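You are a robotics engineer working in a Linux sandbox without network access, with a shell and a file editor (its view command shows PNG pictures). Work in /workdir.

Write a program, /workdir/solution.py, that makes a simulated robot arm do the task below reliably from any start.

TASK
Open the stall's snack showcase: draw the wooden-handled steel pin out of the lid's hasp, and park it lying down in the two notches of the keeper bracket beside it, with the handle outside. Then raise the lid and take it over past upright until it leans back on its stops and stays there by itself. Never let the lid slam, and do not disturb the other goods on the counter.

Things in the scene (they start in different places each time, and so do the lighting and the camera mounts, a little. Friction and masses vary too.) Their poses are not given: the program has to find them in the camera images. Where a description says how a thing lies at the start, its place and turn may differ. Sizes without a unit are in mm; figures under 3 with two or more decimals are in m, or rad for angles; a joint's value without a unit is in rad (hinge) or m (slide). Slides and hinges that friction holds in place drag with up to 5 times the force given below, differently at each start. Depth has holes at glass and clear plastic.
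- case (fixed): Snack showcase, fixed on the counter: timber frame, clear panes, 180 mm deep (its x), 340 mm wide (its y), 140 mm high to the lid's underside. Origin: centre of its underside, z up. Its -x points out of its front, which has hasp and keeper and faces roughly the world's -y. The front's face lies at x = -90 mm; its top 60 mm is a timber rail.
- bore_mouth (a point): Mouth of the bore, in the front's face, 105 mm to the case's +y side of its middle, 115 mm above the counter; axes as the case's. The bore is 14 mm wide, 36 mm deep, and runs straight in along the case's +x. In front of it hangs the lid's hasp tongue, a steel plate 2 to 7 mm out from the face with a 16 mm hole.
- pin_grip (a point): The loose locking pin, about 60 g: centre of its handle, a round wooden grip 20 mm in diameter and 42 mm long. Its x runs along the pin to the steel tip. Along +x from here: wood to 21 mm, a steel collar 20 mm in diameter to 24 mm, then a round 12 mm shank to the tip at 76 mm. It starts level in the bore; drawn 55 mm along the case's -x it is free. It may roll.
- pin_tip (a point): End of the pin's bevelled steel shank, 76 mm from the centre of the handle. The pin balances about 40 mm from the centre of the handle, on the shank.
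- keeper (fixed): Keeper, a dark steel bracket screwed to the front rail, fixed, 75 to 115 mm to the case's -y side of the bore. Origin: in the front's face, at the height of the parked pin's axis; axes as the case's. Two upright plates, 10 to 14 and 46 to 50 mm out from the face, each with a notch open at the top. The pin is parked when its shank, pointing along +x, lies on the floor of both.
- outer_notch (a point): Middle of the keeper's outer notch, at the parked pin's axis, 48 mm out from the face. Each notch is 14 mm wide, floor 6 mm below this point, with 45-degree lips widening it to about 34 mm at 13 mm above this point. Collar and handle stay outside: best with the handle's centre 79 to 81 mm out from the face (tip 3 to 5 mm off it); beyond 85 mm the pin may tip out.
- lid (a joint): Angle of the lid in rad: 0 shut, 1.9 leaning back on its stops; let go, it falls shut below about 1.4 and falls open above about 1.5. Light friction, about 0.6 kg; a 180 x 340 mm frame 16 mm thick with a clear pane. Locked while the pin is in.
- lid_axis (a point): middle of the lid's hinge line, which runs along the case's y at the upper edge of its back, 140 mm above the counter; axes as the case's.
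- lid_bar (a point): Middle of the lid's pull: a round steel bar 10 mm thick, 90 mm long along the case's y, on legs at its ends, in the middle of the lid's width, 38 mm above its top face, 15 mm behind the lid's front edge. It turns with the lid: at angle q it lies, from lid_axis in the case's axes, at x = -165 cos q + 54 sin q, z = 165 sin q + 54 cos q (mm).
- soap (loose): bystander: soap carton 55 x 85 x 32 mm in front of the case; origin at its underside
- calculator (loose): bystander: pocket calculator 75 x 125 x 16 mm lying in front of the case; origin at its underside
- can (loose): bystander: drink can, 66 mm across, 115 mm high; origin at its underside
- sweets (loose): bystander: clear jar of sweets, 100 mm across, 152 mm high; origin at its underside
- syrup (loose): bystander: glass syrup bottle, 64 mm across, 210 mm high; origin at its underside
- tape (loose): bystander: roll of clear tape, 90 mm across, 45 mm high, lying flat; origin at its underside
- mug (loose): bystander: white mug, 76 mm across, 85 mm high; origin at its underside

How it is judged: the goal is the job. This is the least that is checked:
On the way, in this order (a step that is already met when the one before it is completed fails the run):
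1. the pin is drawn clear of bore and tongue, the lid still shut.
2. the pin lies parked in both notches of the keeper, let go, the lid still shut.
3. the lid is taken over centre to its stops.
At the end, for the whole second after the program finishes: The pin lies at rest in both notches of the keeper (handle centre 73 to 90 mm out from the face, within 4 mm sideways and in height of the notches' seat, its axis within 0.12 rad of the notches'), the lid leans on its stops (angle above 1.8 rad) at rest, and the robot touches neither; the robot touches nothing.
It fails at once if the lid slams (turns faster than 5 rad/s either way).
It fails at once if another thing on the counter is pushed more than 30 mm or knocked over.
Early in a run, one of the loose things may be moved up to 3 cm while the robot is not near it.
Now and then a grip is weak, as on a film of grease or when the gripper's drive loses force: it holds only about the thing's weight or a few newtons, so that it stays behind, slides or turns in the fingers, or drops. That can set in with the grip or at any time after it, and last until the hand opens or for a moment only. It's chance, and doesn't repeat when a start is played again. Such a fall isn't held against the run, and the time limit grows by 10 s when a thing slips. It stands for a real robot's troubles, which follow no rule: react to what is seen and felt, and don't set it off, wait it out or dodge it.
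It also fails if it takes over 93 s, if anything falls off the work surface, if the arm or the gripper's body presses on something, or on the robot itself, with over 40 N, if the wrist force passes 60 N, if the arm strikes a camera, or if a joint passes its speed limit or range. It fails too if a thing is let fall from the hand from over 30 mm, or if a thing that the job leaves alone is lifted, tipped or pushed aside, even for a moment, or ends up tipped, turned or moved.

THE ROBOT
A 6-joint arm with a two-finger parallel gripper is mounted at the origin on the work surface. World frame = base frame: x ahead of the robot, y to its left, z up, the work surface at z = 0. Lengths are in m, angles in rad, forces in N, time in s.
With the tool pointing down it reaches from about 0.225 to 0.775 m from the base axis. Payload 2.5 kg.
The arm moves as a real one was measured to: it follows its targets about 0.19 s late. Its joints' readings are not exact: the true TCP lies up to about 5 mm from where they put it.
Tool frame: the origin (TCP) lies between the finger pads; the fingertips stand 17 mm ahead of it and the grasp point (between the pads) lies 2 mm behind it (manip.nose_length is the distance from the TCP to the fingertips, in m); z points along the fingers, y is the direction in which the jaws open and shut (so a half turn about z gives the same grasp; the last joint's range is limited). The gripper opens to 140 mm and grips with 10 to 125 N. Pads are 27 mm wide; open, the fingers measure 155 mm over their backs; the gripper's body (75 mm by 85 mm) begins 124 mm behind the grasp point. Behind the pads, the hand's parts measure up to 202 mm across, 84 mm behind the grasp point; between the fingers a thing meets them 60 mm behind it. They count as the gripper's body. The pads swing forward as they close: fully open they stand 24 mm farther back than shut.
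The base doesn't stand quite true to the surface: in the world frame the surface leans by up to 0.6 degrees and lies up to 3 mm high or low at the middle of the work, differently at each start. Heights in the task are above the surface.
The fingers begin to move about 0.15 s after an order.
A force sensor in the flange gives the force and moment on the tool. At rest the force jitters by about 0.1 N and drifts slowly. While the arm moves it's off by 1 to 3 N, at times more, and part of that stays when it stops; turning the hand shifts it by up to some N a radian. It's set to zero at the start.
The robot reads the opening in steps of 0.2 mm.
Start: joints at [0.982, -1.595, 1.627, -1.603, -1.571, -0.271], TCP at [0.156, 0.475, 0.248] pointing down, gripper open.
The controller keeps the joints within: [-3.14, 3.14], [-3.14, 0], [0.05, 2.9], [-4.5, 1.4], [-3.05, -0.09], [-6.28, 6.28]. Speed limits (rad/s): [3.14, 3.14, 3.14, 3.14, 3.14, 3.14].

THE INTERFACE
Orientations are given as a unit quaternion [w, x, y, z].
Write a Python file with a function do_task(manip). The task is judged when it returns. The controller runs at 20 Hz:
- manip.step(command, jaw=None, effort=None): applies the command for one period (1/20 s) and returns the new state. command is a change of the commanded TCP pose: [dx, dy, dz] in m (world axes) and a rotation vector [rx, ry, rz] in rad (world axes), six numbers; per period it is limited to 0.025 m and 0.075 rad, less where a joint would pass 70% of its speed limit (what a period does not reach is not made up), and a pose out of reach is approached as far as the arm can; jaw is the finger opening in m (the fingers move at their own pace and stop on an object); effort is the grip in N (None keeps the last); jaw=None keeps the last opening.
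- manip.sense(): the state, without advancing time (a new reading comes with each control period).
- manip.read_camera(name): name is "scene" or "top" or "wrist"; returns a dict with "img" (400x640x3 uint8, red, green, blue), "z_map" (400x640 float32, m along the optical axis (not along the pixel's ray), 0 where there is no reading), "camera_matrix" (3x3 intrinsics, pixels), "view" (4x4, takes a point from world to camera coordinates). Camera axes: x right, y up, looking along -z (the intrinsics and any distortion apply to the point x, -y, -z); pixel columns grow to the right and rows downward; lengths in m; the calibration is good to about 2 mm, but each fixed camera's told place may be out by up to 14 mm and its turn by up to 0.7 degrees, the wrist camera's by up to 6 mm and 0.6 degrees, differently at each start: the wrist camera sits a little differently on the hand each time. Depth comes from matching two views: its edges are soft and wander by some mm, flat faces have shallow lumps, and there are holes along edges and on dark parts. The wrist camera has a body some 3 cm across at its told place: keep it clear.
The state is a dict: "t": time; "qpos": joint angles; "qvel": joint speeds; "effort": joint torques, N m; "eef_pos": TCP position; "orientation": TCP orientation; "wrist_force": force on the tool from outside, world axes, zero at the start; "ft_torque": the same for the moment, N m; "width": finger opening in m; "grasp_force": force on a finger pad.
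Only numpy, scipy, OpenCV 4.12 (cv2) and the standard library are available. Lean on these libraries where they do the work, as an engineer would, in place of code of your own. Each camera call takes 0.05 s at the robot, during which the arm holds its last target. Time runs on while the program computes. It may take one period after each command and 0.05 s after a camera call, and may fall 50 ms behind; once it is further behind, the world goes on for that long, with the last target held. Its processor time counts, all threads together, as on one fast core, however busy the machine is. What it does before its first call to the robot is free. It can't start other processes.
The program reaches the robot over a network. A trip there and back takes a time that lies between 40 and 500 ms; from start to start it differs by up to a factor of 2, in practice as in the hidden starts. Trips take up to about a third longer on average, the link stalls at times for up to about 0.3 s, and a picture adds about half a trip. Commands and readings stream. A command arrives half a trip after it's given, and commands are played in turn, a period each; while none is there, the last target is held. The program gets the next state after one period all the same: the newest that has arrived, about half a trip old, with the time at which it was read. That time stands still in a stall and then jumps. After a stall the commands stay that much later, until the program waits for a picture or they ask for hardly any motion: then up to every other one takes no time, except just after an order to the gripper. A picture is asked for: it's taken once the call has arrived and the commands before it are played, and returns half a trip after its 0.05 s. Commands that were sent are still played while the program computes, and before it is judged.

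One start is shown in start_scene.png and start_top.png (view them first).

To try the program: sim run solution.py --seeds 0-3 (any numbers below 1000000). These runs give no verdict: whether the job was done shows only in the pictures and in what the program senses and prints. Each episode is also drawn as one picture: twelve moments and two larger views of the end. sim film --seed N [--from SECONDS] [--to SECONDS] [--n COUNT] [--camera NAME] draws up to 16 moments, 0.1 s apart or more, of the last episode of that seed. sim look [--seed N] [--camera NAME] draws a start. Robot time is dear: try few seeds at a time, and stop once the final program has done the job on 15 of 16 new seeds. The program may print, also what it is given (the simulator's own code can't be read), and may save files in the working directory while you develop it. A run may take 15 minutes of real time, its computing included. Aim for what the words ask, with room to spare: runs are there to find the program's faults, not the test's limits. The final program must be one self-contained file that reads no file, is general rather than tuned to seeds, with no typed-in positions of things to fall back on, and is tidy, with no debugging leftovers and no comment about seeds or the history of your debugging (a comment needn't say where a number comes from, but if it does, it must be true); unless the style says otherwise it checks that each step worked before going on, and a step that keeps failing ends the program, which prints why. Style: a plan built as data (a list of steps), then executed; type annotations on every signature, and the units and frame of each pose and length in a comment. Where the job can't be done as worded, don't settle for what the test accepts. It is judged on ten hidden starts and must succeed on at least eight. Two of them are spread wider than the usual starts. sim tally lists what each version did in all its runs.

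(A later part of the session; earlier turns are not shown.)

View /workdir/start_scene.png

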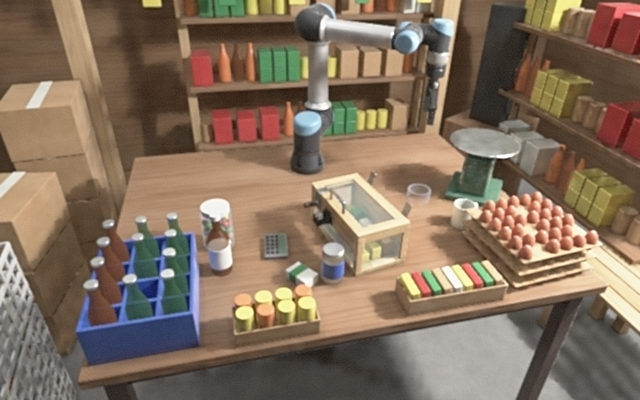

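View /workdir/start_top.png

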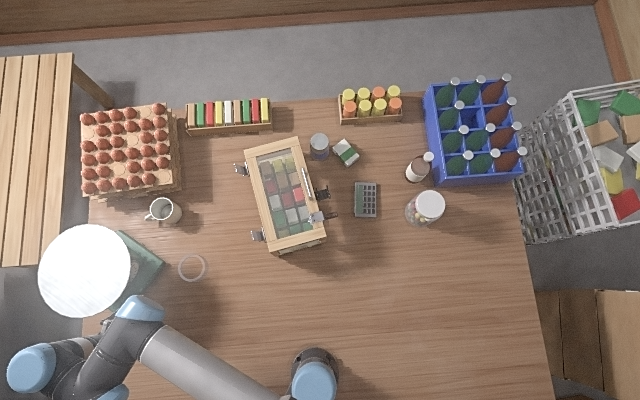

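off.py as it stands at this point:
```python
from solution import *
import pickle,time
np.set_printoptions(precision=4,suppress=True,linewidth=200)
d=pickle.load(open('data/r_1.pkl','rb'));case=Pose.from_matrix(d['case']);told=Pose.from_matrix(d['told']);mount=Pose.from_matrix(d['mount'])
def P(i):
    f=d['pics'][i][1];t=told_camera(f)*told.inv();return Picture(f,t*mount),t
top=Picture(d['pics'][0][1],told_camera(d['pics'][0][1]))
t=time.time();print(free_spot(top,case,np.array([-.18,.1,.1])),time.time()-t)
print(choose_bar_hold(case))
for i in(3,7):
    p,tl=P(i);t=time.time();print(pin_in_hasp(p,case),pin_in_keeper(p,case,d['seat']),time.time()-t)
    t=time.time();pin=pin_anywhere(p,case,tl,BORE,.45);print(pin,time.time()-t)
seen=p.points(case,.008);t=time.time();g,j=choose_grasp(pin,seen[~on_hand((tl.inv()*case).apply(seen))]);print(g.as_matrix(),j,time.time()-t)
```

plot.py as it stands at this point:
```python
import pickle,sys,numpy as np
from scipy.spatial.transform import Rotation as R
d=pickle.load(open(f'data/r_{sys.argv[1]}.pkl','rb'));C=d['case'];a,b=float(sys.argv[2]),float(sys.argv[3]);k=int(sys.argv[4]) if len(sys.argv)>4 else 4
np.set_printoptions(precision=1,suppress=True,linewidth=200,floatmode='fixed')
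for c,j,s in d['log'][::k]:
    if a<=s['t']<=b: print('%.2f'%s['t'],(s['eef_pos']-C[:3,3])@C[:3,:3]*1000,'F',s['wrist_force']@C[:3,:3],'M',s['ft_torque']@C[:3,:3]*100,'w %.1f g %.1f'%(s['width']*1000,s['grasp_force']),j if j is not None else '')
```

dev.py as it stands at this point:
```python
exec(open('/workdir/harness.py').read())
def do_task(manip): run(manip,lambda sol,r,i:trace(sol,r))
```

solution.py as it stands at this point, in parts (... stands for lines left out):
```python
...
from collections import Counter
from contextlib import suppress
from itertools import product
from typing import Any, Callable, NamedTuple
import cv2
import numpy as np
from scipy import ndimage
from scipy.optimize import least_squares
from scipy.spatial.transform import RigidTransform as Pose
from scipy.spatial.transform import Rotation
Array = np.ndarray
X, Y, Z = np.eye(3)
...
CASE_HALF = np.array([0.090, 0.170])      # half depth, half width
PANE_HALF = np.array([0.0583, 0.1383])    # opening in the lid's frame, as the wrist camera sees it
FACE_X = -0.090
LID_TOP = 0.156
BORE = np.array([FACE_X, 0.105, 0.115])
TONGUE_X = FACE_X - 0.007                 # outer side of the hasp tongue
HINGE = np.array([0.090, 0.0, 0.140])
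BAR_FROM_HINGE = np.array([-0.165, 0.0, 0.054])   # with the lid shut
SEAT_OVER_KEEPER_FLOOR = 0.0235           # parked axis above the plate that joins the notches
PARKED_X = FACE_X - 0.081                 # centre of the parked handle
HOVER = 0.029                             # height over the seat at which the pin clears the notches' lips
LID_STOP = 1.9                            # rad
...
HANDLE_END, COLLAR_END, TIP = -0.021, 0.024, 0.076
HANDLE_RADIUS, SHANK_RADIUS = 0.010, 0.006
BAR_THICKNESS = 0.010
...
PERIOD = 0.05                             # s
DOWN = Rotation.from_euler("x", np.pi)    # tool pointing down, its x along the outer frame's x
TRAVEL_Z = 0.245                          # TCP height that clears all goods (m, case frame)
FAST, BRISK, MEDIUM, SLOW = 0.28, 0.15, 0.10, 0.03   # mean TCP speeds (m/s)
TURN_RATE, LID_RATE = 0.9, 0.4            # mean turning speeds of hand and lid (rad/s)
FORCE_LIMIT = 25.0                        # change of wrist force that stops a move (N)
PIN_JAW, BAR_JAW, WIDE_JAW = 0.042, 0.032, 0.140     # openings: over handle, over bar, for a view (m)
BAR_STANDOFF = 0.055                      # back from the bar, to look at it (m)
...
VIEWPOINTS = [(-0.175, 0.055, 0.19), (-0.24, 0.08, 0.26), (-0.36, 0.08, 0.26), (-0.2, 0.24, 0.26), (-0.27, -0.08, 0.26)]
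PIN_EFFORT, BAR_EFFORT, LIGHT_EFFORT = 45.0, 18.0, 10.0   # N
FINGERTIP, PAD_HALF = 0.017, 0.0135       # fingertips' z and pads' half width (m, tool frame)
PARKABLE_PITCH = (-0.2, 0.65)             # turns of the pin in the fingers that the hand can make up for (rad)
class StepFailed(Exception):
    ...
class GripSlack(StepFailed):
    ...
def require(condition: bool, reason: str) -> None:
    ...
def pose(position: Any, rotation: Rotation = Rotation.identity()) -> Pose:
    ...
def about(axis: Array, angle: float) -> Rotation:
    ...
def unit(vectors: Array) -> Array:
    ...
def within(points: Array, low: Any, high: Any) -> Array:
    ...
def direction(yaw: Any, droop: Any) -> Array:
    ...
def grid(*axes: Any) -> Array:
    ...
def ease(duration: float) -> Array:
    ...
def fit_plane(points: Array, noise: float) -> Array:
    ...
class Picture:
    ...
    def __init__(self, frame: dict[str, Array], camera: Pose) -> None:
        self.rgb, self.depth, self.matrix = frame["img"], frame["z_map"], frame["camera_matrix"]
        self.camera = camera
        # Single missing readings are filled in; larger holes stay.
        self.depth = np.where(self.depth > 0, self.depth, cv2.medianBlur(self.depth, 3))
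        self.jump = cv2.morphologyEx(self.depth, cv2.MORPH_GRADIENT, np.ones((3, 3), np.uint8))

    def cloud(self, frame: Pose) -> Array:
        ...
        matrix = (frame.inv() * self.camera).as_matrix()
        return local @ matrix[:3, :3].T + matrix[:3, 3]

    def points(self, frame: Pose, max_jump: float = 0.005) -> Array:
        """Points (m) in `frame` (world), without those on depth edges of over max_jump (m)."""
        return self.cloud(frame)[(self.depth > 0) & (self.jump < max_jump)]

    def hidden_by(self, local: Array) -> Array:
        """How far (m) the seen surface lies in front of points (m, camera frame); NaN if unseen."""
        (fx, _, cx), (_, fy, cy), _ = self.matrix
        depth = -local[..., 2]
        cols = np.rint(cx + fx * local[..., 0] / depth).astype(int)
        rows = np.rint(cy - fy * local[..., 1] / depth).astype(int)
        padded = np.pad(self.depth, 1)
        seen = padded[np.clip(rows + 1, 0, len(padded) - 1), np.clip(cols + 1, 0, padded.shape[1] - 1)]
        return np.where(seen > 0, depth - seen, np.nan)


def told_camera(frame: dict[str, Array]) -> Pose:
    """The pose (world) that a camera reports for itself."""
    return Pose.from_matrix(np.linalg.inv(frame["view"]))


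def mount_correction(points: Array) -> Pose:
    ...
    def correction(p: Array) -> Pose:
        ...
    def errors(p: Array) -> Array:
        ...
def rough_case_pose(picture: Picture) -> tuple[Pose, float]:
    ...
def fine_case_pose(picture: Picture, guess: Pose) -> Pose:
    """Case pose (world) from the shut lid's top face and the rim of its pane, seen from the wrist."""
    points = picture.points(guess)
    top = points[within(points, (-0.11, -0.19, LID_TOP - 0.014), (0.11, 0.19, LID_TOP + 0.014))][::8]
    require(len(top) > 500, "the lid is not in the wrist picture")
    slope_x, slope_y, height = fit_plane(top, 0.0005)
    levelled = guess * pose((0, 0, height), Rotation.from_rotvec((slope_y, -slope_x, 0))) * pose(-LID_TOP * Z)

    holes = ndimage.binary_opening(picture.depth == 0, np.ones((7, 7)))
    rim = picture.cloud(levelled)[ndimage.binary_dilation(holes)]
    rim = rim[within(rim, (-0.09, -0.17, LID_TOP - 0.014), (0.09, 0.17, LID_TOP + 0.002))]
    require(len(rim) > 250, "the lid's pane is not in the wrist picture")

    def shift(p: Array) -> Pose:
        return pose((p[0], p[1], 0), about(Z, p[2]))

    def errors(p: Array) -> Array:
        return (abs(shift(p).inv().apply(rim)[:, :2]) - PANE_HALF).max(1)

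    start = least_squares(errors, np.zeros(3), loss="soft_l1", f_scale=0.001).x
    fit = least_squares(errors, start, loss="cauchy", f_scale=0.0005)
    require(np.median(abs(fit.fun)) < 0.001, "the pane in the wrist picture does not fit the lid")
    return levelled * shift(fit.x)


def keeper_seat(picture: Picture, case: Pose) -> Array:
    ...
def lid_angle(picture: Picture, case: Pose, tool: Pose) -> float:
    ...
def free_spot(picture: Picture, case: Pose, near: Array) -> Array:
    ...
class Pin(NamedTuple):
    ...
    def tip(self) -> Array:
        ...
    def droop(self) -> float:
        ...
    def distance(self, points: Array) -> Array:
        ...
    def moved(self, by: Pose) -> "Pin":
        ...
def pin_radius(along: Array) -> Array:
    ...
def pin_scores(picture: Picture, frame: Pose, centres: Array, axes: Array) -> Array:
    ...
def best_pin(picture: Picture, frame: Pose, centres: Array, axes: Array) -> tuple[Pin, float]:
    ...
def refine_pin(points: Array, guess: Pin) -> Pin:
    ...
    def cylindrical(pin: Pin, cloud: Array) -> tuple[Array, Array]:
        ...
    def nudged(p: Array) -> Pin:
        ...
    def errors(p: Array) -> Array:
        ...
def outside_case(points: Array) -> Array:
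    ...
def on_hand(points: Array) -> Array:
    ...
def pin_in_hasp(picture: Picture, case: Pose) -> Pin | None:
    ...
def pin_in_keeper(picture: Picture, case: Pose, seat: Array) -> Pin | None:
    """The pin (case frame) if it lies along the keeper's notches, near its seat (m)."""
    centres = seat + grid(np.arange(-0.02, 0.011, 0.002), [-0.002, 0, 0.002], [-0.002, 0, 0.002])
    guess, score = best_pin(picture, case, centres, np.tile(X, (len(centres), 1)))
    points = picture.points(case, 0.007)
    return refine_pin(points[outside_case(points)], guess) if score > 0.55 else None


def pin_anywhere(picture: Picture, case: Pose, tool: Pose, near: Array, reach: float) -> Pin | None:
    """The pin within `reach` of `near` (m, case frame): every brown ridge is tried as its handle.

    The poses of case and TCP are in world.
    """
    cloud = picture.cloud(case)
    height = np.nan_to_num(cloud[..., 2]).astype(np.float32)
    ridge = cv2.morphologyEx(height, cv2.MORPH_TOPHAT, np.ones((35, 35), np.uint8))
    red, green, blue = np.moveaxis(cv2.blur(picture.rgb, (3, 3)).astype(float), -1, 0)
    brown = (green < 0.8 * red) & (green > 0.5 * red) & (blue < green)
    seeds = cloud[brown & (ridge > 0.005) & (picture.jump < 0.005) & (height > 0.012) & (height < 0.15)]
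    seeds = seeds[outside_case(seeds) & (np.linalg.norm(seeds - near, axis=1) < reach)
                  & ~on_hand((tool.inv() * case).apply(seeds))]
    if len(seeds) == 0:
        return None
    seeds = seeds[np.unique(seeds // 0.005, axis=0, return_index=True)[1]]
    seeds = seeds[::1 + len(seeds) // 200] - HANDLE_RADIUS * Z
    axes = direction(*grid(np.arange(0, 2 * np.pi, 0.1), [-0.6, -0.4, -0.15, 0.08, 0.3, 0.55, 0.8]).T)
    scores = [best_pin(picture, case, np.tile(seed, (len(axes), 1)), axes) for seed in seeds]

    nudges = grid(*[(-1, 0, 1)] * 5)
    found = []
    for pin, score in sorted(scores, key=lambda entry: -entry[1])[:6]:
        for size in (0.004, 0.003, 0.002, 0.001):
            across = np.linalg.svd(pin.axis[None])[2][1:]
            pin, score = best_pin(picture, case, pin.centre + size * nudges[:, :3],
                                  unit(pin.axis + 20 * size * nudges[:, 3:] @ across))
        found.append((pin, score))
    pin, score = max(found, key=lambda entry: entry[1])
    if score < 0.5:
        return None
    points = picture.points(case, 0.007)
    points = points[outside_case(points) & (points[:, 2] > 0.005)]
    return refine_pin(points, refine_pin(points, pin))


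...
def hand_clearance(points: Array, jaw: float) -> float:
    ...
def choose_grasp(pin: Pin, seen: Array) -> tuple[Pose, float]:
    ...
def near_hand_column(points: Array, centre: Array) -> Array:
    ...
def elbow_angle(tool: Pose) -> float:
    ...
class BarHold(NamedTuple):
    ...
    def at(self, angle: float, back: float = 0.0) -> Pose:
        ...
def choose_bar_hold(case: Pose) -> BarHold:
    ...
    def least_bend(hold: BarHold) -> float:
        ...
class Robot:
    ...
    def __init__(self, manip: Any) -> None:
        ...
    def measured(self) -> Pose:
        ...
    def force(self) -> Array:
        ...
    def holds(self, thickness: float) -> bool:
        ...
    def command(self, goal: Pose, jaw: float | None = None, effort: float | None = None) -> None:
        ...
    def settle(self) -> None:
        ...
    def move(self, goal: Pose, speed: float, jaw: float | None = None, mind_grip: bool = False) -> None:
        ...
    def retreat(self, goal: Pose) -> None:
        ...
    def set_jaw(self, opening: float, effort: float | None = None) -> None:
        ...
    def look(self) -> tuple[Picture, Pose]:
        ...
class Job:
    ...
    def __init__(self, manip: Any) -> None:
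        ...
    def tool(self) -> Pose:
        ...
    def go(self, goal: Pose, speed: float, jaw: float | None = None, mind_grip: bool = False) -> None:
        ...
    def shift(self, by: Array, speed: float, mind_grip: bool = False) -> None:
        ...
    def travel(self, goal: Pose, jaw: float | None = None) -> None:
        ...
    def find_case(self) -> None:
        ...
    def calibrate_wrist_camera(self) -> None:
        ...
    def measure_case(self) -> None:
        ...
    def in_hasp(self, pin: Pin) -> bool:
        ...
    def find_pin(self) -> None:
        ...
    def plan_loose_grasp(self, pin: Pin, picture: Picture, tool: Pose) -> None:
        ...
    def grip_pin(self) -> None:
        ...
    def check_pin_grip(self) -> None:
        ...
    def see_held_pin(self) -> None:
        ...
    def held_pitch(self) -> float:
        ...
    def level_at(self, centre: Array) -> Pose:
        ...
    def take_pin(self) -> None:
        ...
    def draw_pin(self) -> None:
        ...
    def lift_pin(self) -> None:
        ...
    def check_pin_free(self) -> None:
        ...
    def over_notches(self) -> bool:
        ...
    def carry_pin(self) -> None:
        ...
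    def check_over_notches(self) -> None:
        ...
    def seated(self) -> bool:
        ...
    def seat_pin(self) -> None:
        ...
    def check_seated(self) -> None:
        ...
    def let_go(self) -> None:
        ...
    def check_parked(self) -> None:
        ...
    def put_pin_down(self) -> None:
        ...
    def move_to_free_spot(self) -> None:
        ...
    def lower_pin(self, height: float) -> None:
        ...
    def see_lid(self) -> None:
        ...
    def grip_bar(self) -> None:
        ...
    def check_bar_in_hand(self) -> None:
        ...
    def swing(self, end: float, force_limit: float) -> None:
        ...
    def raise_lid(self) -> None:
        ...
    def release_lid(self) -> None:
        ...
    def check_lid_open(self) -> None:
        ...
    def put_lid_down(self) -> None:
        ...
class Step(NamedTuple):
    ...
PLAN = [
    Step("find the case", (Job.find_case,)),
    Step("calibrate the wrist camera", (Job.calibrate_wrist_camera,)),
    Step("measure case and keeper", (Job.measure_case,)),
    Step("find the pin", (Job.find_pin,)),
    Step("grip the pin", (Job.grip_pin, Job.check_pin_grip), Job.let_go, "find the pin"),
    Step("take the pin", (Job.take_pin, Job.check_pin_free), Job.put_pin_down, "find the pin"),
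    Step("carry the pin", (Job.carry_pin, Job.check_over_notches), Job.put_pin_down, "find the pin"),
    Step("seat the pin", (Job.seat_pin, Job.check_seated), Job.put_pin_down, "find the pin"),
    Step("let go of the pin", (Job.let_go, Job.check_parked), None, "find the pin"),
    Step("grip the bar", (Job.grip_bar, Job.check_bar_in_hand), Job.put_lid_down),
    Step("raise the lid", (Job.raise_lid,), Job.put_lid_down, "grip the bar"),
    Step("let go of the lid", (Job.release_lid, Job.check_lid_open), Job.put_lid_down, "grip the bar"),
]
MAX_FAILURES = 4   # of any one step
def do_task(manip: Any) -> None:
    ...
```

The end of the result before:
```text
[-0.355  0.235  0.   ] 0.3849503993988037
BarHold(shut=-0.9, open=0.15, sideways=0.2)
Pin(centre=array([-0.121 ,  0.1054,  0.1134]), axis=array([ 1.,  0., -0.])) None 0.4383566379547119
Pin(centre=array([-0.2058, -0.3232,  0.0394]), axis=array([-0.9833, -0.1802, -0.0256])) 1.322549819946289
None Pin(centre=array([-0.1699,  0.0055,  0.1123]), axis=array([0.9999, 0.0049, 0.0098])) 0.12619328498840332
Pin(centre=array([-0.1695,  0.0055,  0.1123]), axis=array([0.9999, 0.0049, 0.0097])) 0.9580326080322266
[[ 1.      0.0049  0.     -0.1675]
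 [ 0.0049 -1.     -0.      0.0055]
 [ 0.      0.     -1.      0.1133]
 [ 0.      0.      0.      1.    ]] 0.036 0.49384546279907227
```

```bash
cd /workdir; python3 - <<'E'
s=open('solution.py').read()
old=s[s.index("    def hidden_by("):s.index("def told_camera")]
new='''    def pixels(self, local: Array) -> tuple[Array, Array]:
        """Rows and columns of points (m, camera frame); those out of view land on the border."""
        (fx, _, cx), (_, fy, cy), _ = self.matrix
        rows = np.rint(cy + fy * local[..., 1] / local[..., 2]).astype(int)
        cols = np.rint(cx - fx * local[..., 0] / local[..., 2]).astype(int)
        return rows.clip(0, self.depth.shape[0] - 1), cols.clip(0, self.depth.shape[1] - 1)

    def hidden_by(self, local: Array) -> Array:
        """How far (m) the seen surface lies in front of points (m, camera frame); NaN if unseen."""
        return -local[..., 2] - self.depth[self.pixels(local)]


'''
s=s.replace(old,new)
old=s[s.index("        self.rgb, self.depth, self.matrix"):s.index("    def pixels(")]
new='''        self.rgb, self.matrix, self.camera = frame["img"], frame["camera_matrix"], camera
        # Single missing readings are filled in; larger holes stay, and the border counts as unseen.
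        depth = np.where(frame["z_map"] > 0, frame["z_map"], cv2.medianBlur(frame["z_map"], 3))
        self.holes = depth == 0
        self.jump = cv2.morphologyEx(depth, cv2.MORPH_GRADIENT, np.ones((3, 3), np.uint8))   # m
        self.depth = np.pad(np.where(self.holes, np.nan, depth)[1:-1, 1:-1], 1, constant_values=np.nan)   # m

    def cloud(self, frame: Pose) -> Array:
        """Each pixel's point (m) in `frame`, whose pose is in world; NaN where there is no reading."""
        rows, cols = np.indices(self.depth.shape)
        (fx, _, cx), (_, fy, cy), _ = self.matrix
        local = np.stack([(cols - cx) / fx * self.depth, (cy - rows) / fy * self.depth, -self.depth], -1)
        matrix = (frame.inv() * self.camera).as_matrix()
        return local @ matrix[:3, :3].T + matrix[:3, 3]

    def points(self, frame: Pose, max_jump: float = 0.005) -> Array:
        """The cloud's seen points as a list, without those on depth edges of over max_jump (m)."""
        return self.cloud(frame)[np.isfinite(self.depth) & (self.jump < max_jump)]

'''
s=s.replace(old,new)
s=s.replace("ndimage.binary_opening(picture.depth == 0,","ndimage.binary_opening(picture.holes,")
s=s.replace('''def pin_anywhere(''','''def steel_on_wood(picture: Picture, case: Pose, pin: Pin) -> bool:
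    """Whether a candidate (case frame) is greyer along its shank than along its handle."""
    def blueness(start: float, end: float) -> float:
        line = pin.centre + np.outer(np.linspace(start, end, 9), pin.axis)
        colours = picture.rgb[picture.pixels((picture.camera.inv() * case).apply(line))]
        return float(np.median(colours[:, 2] / (colours[:, 0] + 1.0)))

    return blueness(COLLAR_END + 0.006, TIP - 0.01) > blueness(-0.013, 0.013) + 0.1


def pin_anywhere(''')
s=s.replace('''    scores = [best_pin(picture, case, np.tile(seed, (len(axes), 1)), axes) for seed in seeds]

    nudges = grid(*[(-1, 0, 1)] * 5)
    found = []
    for pin, score in sorted(scores, key=lambda entry: -entry[1])[:6]:
''','''    rough = [best_pin(picture, case, np.tile(seed, (len(axes), 1)), axes) for seed in seeds]
    rough = [(pin, score) for pin, score in rough if steel_on_wood(picture, case, pin)]

    nudges = grid(*[(-1, 0, 1)] * 5)
    found = []
    for pin, score in sorted(rough, key=lambda entry: -entry[1])[:6]:
''')
s=s.replace('''        found.append((pin, score))
    pin, score = max(found, key=lambda entry: entry[1])
    if score < 0.5:
        return None
''','''        if score > 0.5 and steel_on_wood(picture, case, pin):
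            found.append((pin, score))
    if not found:
        return None
    pin, _ = max(found, key=lambda entry: entry[1])
''')
open('solution.py','w').write(s)
E
cat >> harness.py <<'E'
def inject(sol,r,fn,delay,opening,duration):
    """loosen the fingers `delay` periods into Job.fn, for `duration` periods or until the hand opens"""
    st={'n':None,'done':False}; f=getattr(sol.Job,fn)
    def g(self,*a):
        if st['n'] is None: st['n']=0
        return f(self,*a)
    setattr(sol.Job,fn,g)
    def hook(c,jaw,effort):
        if st['n'] is None or st['done']: return c,jaw,effort
        st['n']+=1; k=st['n']-delay
        if k<0: return c,jaw,effort
        if k==0: print('   INJECT',fn,opening,duration,r.m.sense()['t'])
        if jaw is not None and jaw>0.025: st['done']=True; return c,jaw,effort
        if k>=duration: st['done']=True; return c,0.0,effort
        return c,(opening if k==0 or jaw is not None else None),effort
    r.hook=hook
def next_case(cases):
    p='/workdir/data/count'; n=int(open(p).read()); open(p,'w').write(str(n+1)); return cases[n%len(cases)]
E
python3 off.py; echo 0 > data/count
cat > inj.py <<'E'
exec(open('/workdir/harness.py').read())
def setup(sol,r,i):
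    trace(sol,r); inject(sol,r,*next_case([('carry_pin',2,0.0203,9999),('carry_pin',14,0.0199,9999),('carry_pin',2,0.0202,3)]))
def do_task(manip): run(manip,setup)
E
sim run inj.py --seeds 5-7
```

```text
[-0.355  0.235  0.   ] 0.19732332229614258
BarHold(shut=-0.9, open=0.15, sideways=0.2)
Pin(centre=array([-0.121 ,  0.1054,  0.1134]), axis=array([ 1.,  0., -0.])) None 0.17413616180419922
None 0.6112031936645508
None Pin(centre=array([-0.1699,  0.0055,  0.1123]), axis=array([0.9999, 0.0049, 0.0098])) 0.10861730575561523
Pin(centre=array([-0.1695,  0.0055,  0.1123]), axis=array([0.9999, 0.0042, 0.0096])) 0.48810601234436035
[[ 1.      0.0042  0.     -0.1675]
 [ 0.0042 -1.     -0.      0.0055]
 [ 0.      0.     -1.      0.1133]
 [ 0.      0.      0.      1.    ]] 0.036 0.30191731452941895
seed 5: ran (39.2 s, 0.62 s of it while the program computed)
  peaks (forces smoothed over 0.04 s; joint_speed as a share of its limit): {'wrist_N': 17.4, 'joint_speed': 0.37}
  printed:
      0.0 s  done: find the case
      0.0 s  done: calibrate the wrist camera
      4.9 s  done: measure case and keeper
      6.3 s  done: find the pin
      9.1 s  done: grip the pin
       held [0.2891 0.0537 0.3606] pitch -0.01 | pin [-187.6779  106.0178  113.6344] [ 0.9999 -0.0058  0.0128]
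     11.9 s  done: take the pin
       held [0.1812 0.1536 0.3171] pitch -0.01 | pin [-172.1059    6.6833  124.4886] [ 1.     -0.0012 -0.0012]
     15.0 s  done: carry the pin
       held [0.7713 0.0257 0.4177] pitch -0.01 | pin [-170.4118    6.9223  113.375 ] [ 1.     -0.0057 -0.0015]
       seat err [ 0.5882  0.1284 -0.1096] True
       seat err [ 0.5882  0.1284 -0.1096] True
     16.7 s  done: seat the pin
       seat err [ 0.7086 -0.3251 -1.2333] True
     18.9 s  done: let go of the pin
       lid -0.014 BarHold(shut=-0.9, open=0.15, sideways=0.2)
     25.5 s  done: grip the bar
     32.7 s  done: raise the lid
       lid 1.904 BarHold(shut=-0.9, open=0.15, sideways=0.2)
     37.7 s  done: let go of the lid
    The pin is parked and the lid leans on its stops.
    rec 2 fix [-5.8494 -2.2696 -3.4088] [ 0.      0.     -0.1383] case [0.6038 0.0715 0.0056] [-0.0056 -0.0038  1.4353] seat [-0.171   0.0068  0.1135]
seed 6: ran (34.64 s, 0.67 s of it while the program computed)
  peaks (forces smoothed over 0.04 s; joint_speed as a share of its limit): {'wrist_N': 11.05, 'joint_speed': 0.38}
  printed:
      0.0 s  done: find the case
      0.0 s  done: calibrate the wrist camera
      4.8 s  done: measure case and keeper
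      6.1 s  done: find the pin
      8.7 s  done: grip the pin
       held [ 0.5964 -0.316   0.0398] pitch -0.01 | pin [-187.358   105.0804  113.9992] [0.9999 0.001  0.01  ]
     11.5 s  done: take the pin
       held [ 0.1979 -0.3718  0.0813] pitch -0.01 | pin [-172.3906   16.5422  124.1689] [ 1.     -0.0012  0.0009]
     14.5 s  done: carry the pin
       held [ 0.4731 -0.2793  0.0383] pitch -0.01 | pin [-170.7246   16.0417  113.258 ] [ 1.      0.0009 -0.0005]
       seat err [ 0.2754 -0.0922  0.0251] True
       seat err [ 0.2754 -0.0922  0.0251] True
     16.2 s  done: seat the pin
       seat err [ 0.5691  0.0485 -0.8179] True
     18.4 s  done: let go of the pin
       lid -0.003 BarHold(shut=-0.9, open=0.15, sideways=0.2)
     25.0 s  done: grip the bar
     30.1 s  done: raise the lid
       lid 1.899 BarHold(shut=-0.9, open=0.15, sideways=0.2)
     33.2 s  done: let go of the lid
    The pin is parked and the lid leans on its stops.
    rec 4 fix [-1.1844 -2.9139  3.3366] [-0.     -0.      0.2699] case [0.6254 0.0998 0.0058] [0.004  0.0073 1.4836] seat [-0.171   0.0161  0.1132]
seed 7: ran (40.19 s, 0.62 s of it while the program computed)
  peaks (forces smoothed over 0.04 s; joint_speed as a share of its limit): {'wrist_N': 17.59, 'joint_speed': 0.37}
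  printed:
      0.0 s  done: find the case
      0.0 s  done: calibrate the wrist camera
      4.6 s  done: measure case and keeper
      5.9 s  done: find the pin
      8.6 s  done: grip the pin
       held [1.0619 0.2501 2.5042] pitch 0.21 | pin [-186.9066  105.3856  111.8195] [ 0.9779 -0.0012 -0.2089]
     11.4 s  done: take the pin
       held [1.4151 0.1634 2.6562] pitch 0.21 | pin [-172.6317   26.3118  142.3367] [ 1.     -0.0061 -0.0006]
       held [1.419  0.2965 2.6236] pitch 0.21 | pin [-172.0079   26.1676  124.4646] [ 1.     -0.0054  0.0015]
     16.3 s  done: carry the pin
       held [1.0714 0.1481 2.5877] pitch 0.21 | pin [-171.3475   26.5726  113.4143] [ 1.     -0.0029  0.0015]
       seat err [-0.3475  0.1484 -0.0433] True
       seat err [-0.3475  0.1484 -0.0433] True
     17.9 s  done: seat the pin
       seat err [-0.5254 -0.5082 -1.6846] True
     20.2 s  done: let go of the pin
       lid -0.010 BarHold(shut=-0.9, open=0.15, sideways=0.2)
     26.7 s  done: grip the bar
     33.9 s  done: raise the lid
       lid 1.897 BarHold(shut=-0.9, open=0.15, sideways=0.2)
     38.7 s  done: let go of the lid
    The pin is parked and the lid leans on its stops.
    rec 3 fix [-1.72    0.7821  0.4706] [-0.     -0.      0.4691] case [0.6208 0.1191 0.008 ] [-0.0117  0.0006  1.4012] seat [-0.171   0.0264  0.1135]
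seed 5 drawn, picture: /workdir/pics/film_9_5.png
seed 6 drawn, picture: /workdir/pics/film_9_6.png
seed 7 drawn, picture: /workdir/pics/film_9_7.png
3 run
```

```bash
cd /workdir; python3 plot.py 2 24.5 38 6; echo; python3 plot.py 3 8 12 3;  python3 plot.py 3 26 35 8
```

View /workdir/pics/film_9_7.png

```text
24.57 [-74.3  -0.3 192.2] F [-4.3 -1.6 -0.9] M [ 34.9 160.3  -5.2] w 31.9 g 0.0 
24.88 [-73.1  -0.6 191.2] F [-4.6 -1.9 -0.3] M [ 34.8 160.2  -5.9] w 31.9 g 0.0 
25.18 [-73.1  -0.6 191.2] F [-4.4 -1.7 -0.4] M [ 36.0 160.8  -6.7] w 31.0 g 0.0 
25.47 [-73.4  -0.6 190.9] F [-8.4 -1.5 -2.8] M [ 45.3 305.1 -23.4] w 8.9 g 20.6 
25.77 [-73.4  -0.6 190.9] F [-8.5 -1.6 -2.5] M [ 45.1 306.6 -24.7] w 8.9 g 20.6 
26.08 [-73.1  -0.5 192.1] F [-8.3 -1.6 -3.9] M [ 40.3 331.1 -36.5] w 8.9 g 20.5 
26.36 [-71.1  -0.6 197.7] F [-7.1 -3.1 -4.9] M [ 25.9 339.3 -54.9] w 8.9 g 20.4 
26.67 [-66.3  -0.6 209.4] F [-7.6 -3.9 -3.8] M [  7.6 349.0 -75.8] w 8.9 g 20.5 
26.97 [-58.1  -0.7 225.5] F [-9.1 -3.8 -3.7] M [ -4.2 348.3 -85.4] w 8.9 g 20.4 
27.27 [-45.3  -0.8 244.5] F [-10.3  -3.6  -1.6] M [-23.5 348.9 -92.6] w 8.9 g 20.5 
27.45 [-34.9  -1.0 256.7] F [-12.6  -4.1   1.1] M [-25.3 354.4 -94.4] w 8.9 g 20.7 
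27.88 [ -7.7  -1.1 280.3] F [-10.4  -6.4   0.9] M [-112.4  295.9 -123.2] w 8.9 g 20.5 
28.18 [ 16.4  -1.3 294.1] F [-7.9 -7.1  2.7] M [-149.1  243.9 -118.1] w 8.9 g 20.5 
28.43 [ 41.2  -1.4 303.6] F [ -7.1 -10.7   1.9] M [-210.6  207.5 -119.3] w 8.9 g 20.5 
28.77 [ 75.7  -1.6 310.2] F [-5.7 -7.9  2.5] M [-241.4  154.1  -89.3] w 8.9 g 20.5 
29.08 [107.2  -1.7 310.0] F [ -3.9 -10.9   0.2] M [-282.9  110.9  -62.8] w 8.9 g 20.6 
29.38 [133.7  -1.8 305.5] F [ -3.6 -11.4   1.4] M [-304.5   87.5  -32.8] w 8.9 g 20.6 
29.67 [154.3  -1.9 298.7] F [ -0.8 -11.9   2.1] M [-323.7   29.4   -2.8] w 8.9 g 20.8 
29.98 [171.6  -1.9 290.7] F [ -0.1 -13.8   2.3] M [-344.7    1.5   22.6] w 8.9 g 20.9 
30.27 [182.1  -1.9 284.7] F [  0.8 -13.4   2.9] M [-350.0  -26.1   42.1] w 8.9 g 21.0 
30.53 [186.9  -1.9 281.5] F [  1.1 -13.8   2.4] M [-356.0  -35.6   49.7] w 8.9 g 21.0 
30.88 [188.2  -2.0 280.8] F [  0.9 -13.8   2.4] M [-360.9  -32.1   53.8] w 8.9 g 21.0 
31.18 [188.2  -2.0 280.7] F [  0.8 -13.8   2.4] M [-359.7  -32.3   53.6] w 8.9 g 21.0 
31.47 [188.2  -2.0 280.7] F [  0.7 -13.8   2.1] M [-358.9  -31.6   53.9] w 8.9 g 21.0 
31.77 [188.2  -2.0 280.7] F [  0.8 -13.6   2.2] M [-360.8  -31.3   53.3] w 8.9 g 21.0 
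32.05 [188.2  -2.0 280.7] F [  0.9 -13.9   2.3] M [-360.6  -32.7   53.7] w 8.9 g 21.0 
32.38 [188.2  -2.0 280.7] F [  0.8 -13.9   2.2] M [-360.5  -32.6   53.4] w 8.9 g 21.0 
32.67 [188.2  -2.0 280.7] F [  1.0 -13.7   2.3] M [-360.6  -30.8   53.2] w 8.9 g 21.0 
32.98 [188.2  -1.9 280.7] F [  0.8 -13.5   2.4] M [-359.9  -32.3   52.7] w 8.9 g 21.0 0.013654729195012767
33.27 [189.1   0.3 278.9] F [ 1.0 -2.7  0.1] M [ -1.4 -57.7   6.0] w 10.9 g 0.6 0.024016382353008143
33.58 [191.2   0.8 277.1] F [-0.6 -1.7  0.2] M [ 26.9 -20.8  -3.3] w 20.3 g 0.0 0.031434506989274205
33.87 [193.3   0.8 275.6] F [-0.2 -1.7  0.2] M [ 25.0 -24.8  -3.0] w 29.6 g 0.0 
34.15 [194.2   0.8 275.0] F [-0.2 -1.8  0.5] M [ 24.9 -27.6  -2.8] w 31.9 g 0.0 
34.48 [194.6   1.4 277.7] F [-0.1 -1.9 -0.4] M [ 26.0 -24.4  -4.1] w 31.9 g 0.0 
34.77 [198.0   5.7 299.4] F [-0.8 -2.0 -0.2] M [ 26.3 -23.9  -3.6] w 31.9 g 0.0 
35.06 [201.5  10.4 322.7] F [ 0.1 -1.0 -0.3] M [ 27.4 -25.4  -4.2] w 31.9 g 0.0 
35.38 [202.3  11.6 328.0] F [-0.1 -1.4 -0.6] M [ 25.9 -23.9  -3.1] w 31.9 g 0.0 
35.67 [202.3  11.7 328.2] F [-0.3 -1.9 -0.5] M [ 25.5 -25.6  -4.3] w 31.9 g 0.0 
35.93 [202.3  11.7 328.2] F [-0.2 -1.8 -0.7] M [ 26.1 -24.8  -4.8] w 31.9 g 0.0 
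36.26 [202.2  11.7 328.2] F [-0.0 -1.7 -0.2] M [ 25.4 -24.7  -4.4] w 31.9 g 0.0 
36.58 [202.3  11.7 328.2] F [-0.3 -1.9 -0.5] M [ 24.7 -25.0  -3.7] w 31.9 g 0.0 
36.88 [202.3  11.7 328.2] F [-0.2 -1.7 -0.6] M [ 25.9 -25.0  -4.4] w 31.9 g 0.0 
37.15 [202.3  11.7 328.2] F [-0.2 -1.9 -0.5] M [ 25.1 -24.2  -4.3] w 31.9 g 0.0 

8.07 [-122.5  105.6  113.7] F [0.3 0.2 0.5] M [ 2.3 -0.9  0.2] w 42.0 g 0.0 
8.22 [-122.5  105.6  113.7] F [0.2 0.1 0.4] M [1.4 0.8 0.2] w 42.0 g 0.0 
8.38 [-122.5  105.6  113.7] F [0.2 0.3 0.0] M [ 1.5  0.8 -1.6] w 21.7 g 0.0 
8.53 [-122.5  105.6  113.8] F [0.3 1.0 2.0] M [25.1 -1.8  1.7] w 17.1 g 46.7 
8.68 [-122.5  105.6  113.7] F [0.1 0.9 1.8] M [24.9 -1.7  2.8] w 17.1 g 46.7 
8.82 [-122.5  105.6  113.8] F [0.0 0.6 1.8] M [25.3 -1.9  2.2] w 17.1 g 46.7 
8.97 [-122.5  105.6  113.8] F [0.1 0.5 1.8] M [23.0 -1.9  2.9] w 17.1 g 46.7 
9.09 [-122.5  105.6  113.9] F [0.4 0.5 0.8] M [11.5 -3.3  2.1] w 17.1 g 46.7 
9.28 [-122.5  105.7  114.2] F [ 0.4 -0.1 -0.5] M [2.0 2.1 0.9] w 17.1 g 46.5 
9.42 [-123.2  105.7  114.3] F [ 0.4  0.6 -0.7] M [ 1.2  0.8 -0.1] w 17.1 g 46.5 
9.56 [-125.6  105.7  114.3] F [ 1.0  0.2 -0.3] M [ 2.2 -0.9 -0.2] w 17.1 g 46.5 
9.73 [-131.1  105.6  114.3] F [ 0.3  0.4 -1.0] M [ 2.6  1.7 -0.1] w 17.1 g 46.5 
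9.88 [-137.5  105.6  114.3] F [ 0.6 -0.2 -0.4] M [2.1 1.1 0.8] w 17.1 g 46.5 
10.03 [-145.9  105.6  114.3] F [ 0.7  0.6 -0.8] M [ 1.3  1.2 -1.0] w 17.1 g 46.5 
10.17 [-153.7  105.6  114.4] F [ 0.2  0.2 -0.8] M [ 1.7  3.2 -0.1] w 17.1 g 46.5 
10.32 [-163.1  105.6  114.3] F [ 0.6  0.5 -0.9] M [0.4 2.7 0.4] w 17.1 g 46.5 
10.47 [-170.7  105.6  114.4] F [ 0.5 -0.1 -0.8] M [ 2.4  2.6 -0.7] w 17.1 g 46.5 
10.63 [-178.4  105.6  114.4] F [0.1 0.8 0.2] M [ 1.5  4.6 -0.6] w 17.1 g 46.5 
10.78 [-183.4  105.6  114.4] F [ 0.1  0.5 -0.4] M [2.4 4.3 0.7] w 17.1 g 46.5 
10.93 [-186.6  105.6  114.3] F [ 0.7  0.0 -0.7] M [ 1.5  4.1 -1.1] w 17.1 g 46.5 
11.08 [-187.7  105.6  114.3] F [ 0.8  0.1 -0.5] M [ 0.4  0.5 -0.0] w 19.4 g 8.9 
11.65 [-188.0  105.6  114.4] F [ 0.6  0.1 -0.8] M [0.7 2.7 0.3] w 16.9 g 50.3 
11.80 [-188.0  105.6  114.4] F [ 0.4 -0.1 -0.5] M [ 1.1  3.0 -0.5] w 16.9 g 50.3 
11.93 [-188.0  105.7  115.6] F [ 0.5 -0.4 -1.1] M [ 1.7  2.3 -1.0] w 16.9 g 50.3 
26.37 [-72.8  -0.6 191.9] F [-2.9  0.7 -1.0] M [ 40.7 155.2  -2.1] w 28.0 g 0.0 
26.76 [-73.3  -0.5 191.5] F [-7.3  0.4 -4.0] M [ 51.2 312.4 -23.5] w 8.9 g 20.6 
27.15 [-73.1  -0.5 191.9] F [-7.9 -0.0 -4.3] M [ 48.6 329.1 -29.4] w 8.9 g 20.5 
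27.55 [-70.6  -0.5 199.2] F [-7.7 -1.0 -5.4] M [ 35.0 346.8 -51.7] w 8.9 g 20.5 
27.93 [-64.1  -0.6 214.6] F [-10.8  -1.1  -4.3] M [ 28.1 376.6 -65.9] w 8.9 g 20.7 
28.34 [-49.8  -0.8 239.0] F [-12.7   0.4  -0.5] M [ 43.5 374.6 -50.5] w 8.9 g 20.8 
28.75 [-25.7  -1.1 265.9] F [-12.0  -2.1   1.6] M [-31.1 321.2 -90.2] w 8.9 g 21.0 
29.16 [  7.9  -1.3 289.8] F [-9.6 -4.2  1.2] M [-104.2  253.4 -106.7] w 8.9 g 21.0 
29.57 [ 48.3  -1.5 305.6] F [-7.5 -6.9  2.0] M [-184.7  189.0 -101.9] w 8.9 g 21.1 
29.95 [ 87.7  -1.7 310.9] F [-5.1 -8.1  3.6] M [-234.6  128.0  -73.4] w 8.9 g 21.2 
30.35 [125.4  -1.9 307.5] F [-4.3 -9.2  2.6] M [-275.8   66.7  -34.8] w 8.9 g 21.4 
30.77 [156.5  -1.9 297.9] F [-2.4 -9.8  3.3] M [-306.9   11.8    5.3] w 8.9 g 21.6 
31.16 [176.1  -2.0 288.3] F [ -0.7 -11.2   3.6] M [-327.0  -26.6   35.5] w 8.9 g 21.8 
31.57 [186.5  -2.0 281.9] F [ -0.0 -11.2   3.5] M [-332.8  -55.2   55.9] w 8.9 g 21.9 
31.94 [188.3  -2.0 280.8] F [ -0.1 -11.3   3.6] M [-338.8  -54.1   59.3] w 8.9 g 21.9 
32.36 [188.2  -2.0 280.8] F [ -0.1 -11.3   3.7] M [-338.0  -55.1   59.8] w 8.9 g 21.9 
32.75 [188.3  -2.0 280.8] F [ -0.1 -11.4   4.1] M [-338.2  -54.9   59.5] w 8.9 g 21.9 
33.15 [188.3  -2.0 280.9] F [ -0.0 -11.2   3.9] M [-338.6  -55.1   60.6] w 8.9 g 21.9 
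33.55 [188.2  -2.0 280.8] F [ -0.1 -11.3   3.8] M [-337.3  -54.5   59.1] w 8.9 g 21.9 
33.97 [188.2  -2.0 280.8] F [  0.1 -11.4   3.9] M [-338.1  -55.6   60.0] w 8.9 g 21.9 0.009457493010725796
34.36 [188.8  -0.6 279.8] F [-0.6 -0.7  0.7] M [ -3.7 -81.7  15.1] w 10.0 g 1.0 0.020446
34.76 [191.4   0.8 276.8] F [-2.2  0.4  0.9] M [ 38.2 -20.5  -3.5] w 21.2 g 0.0 0.031434506989274205
```

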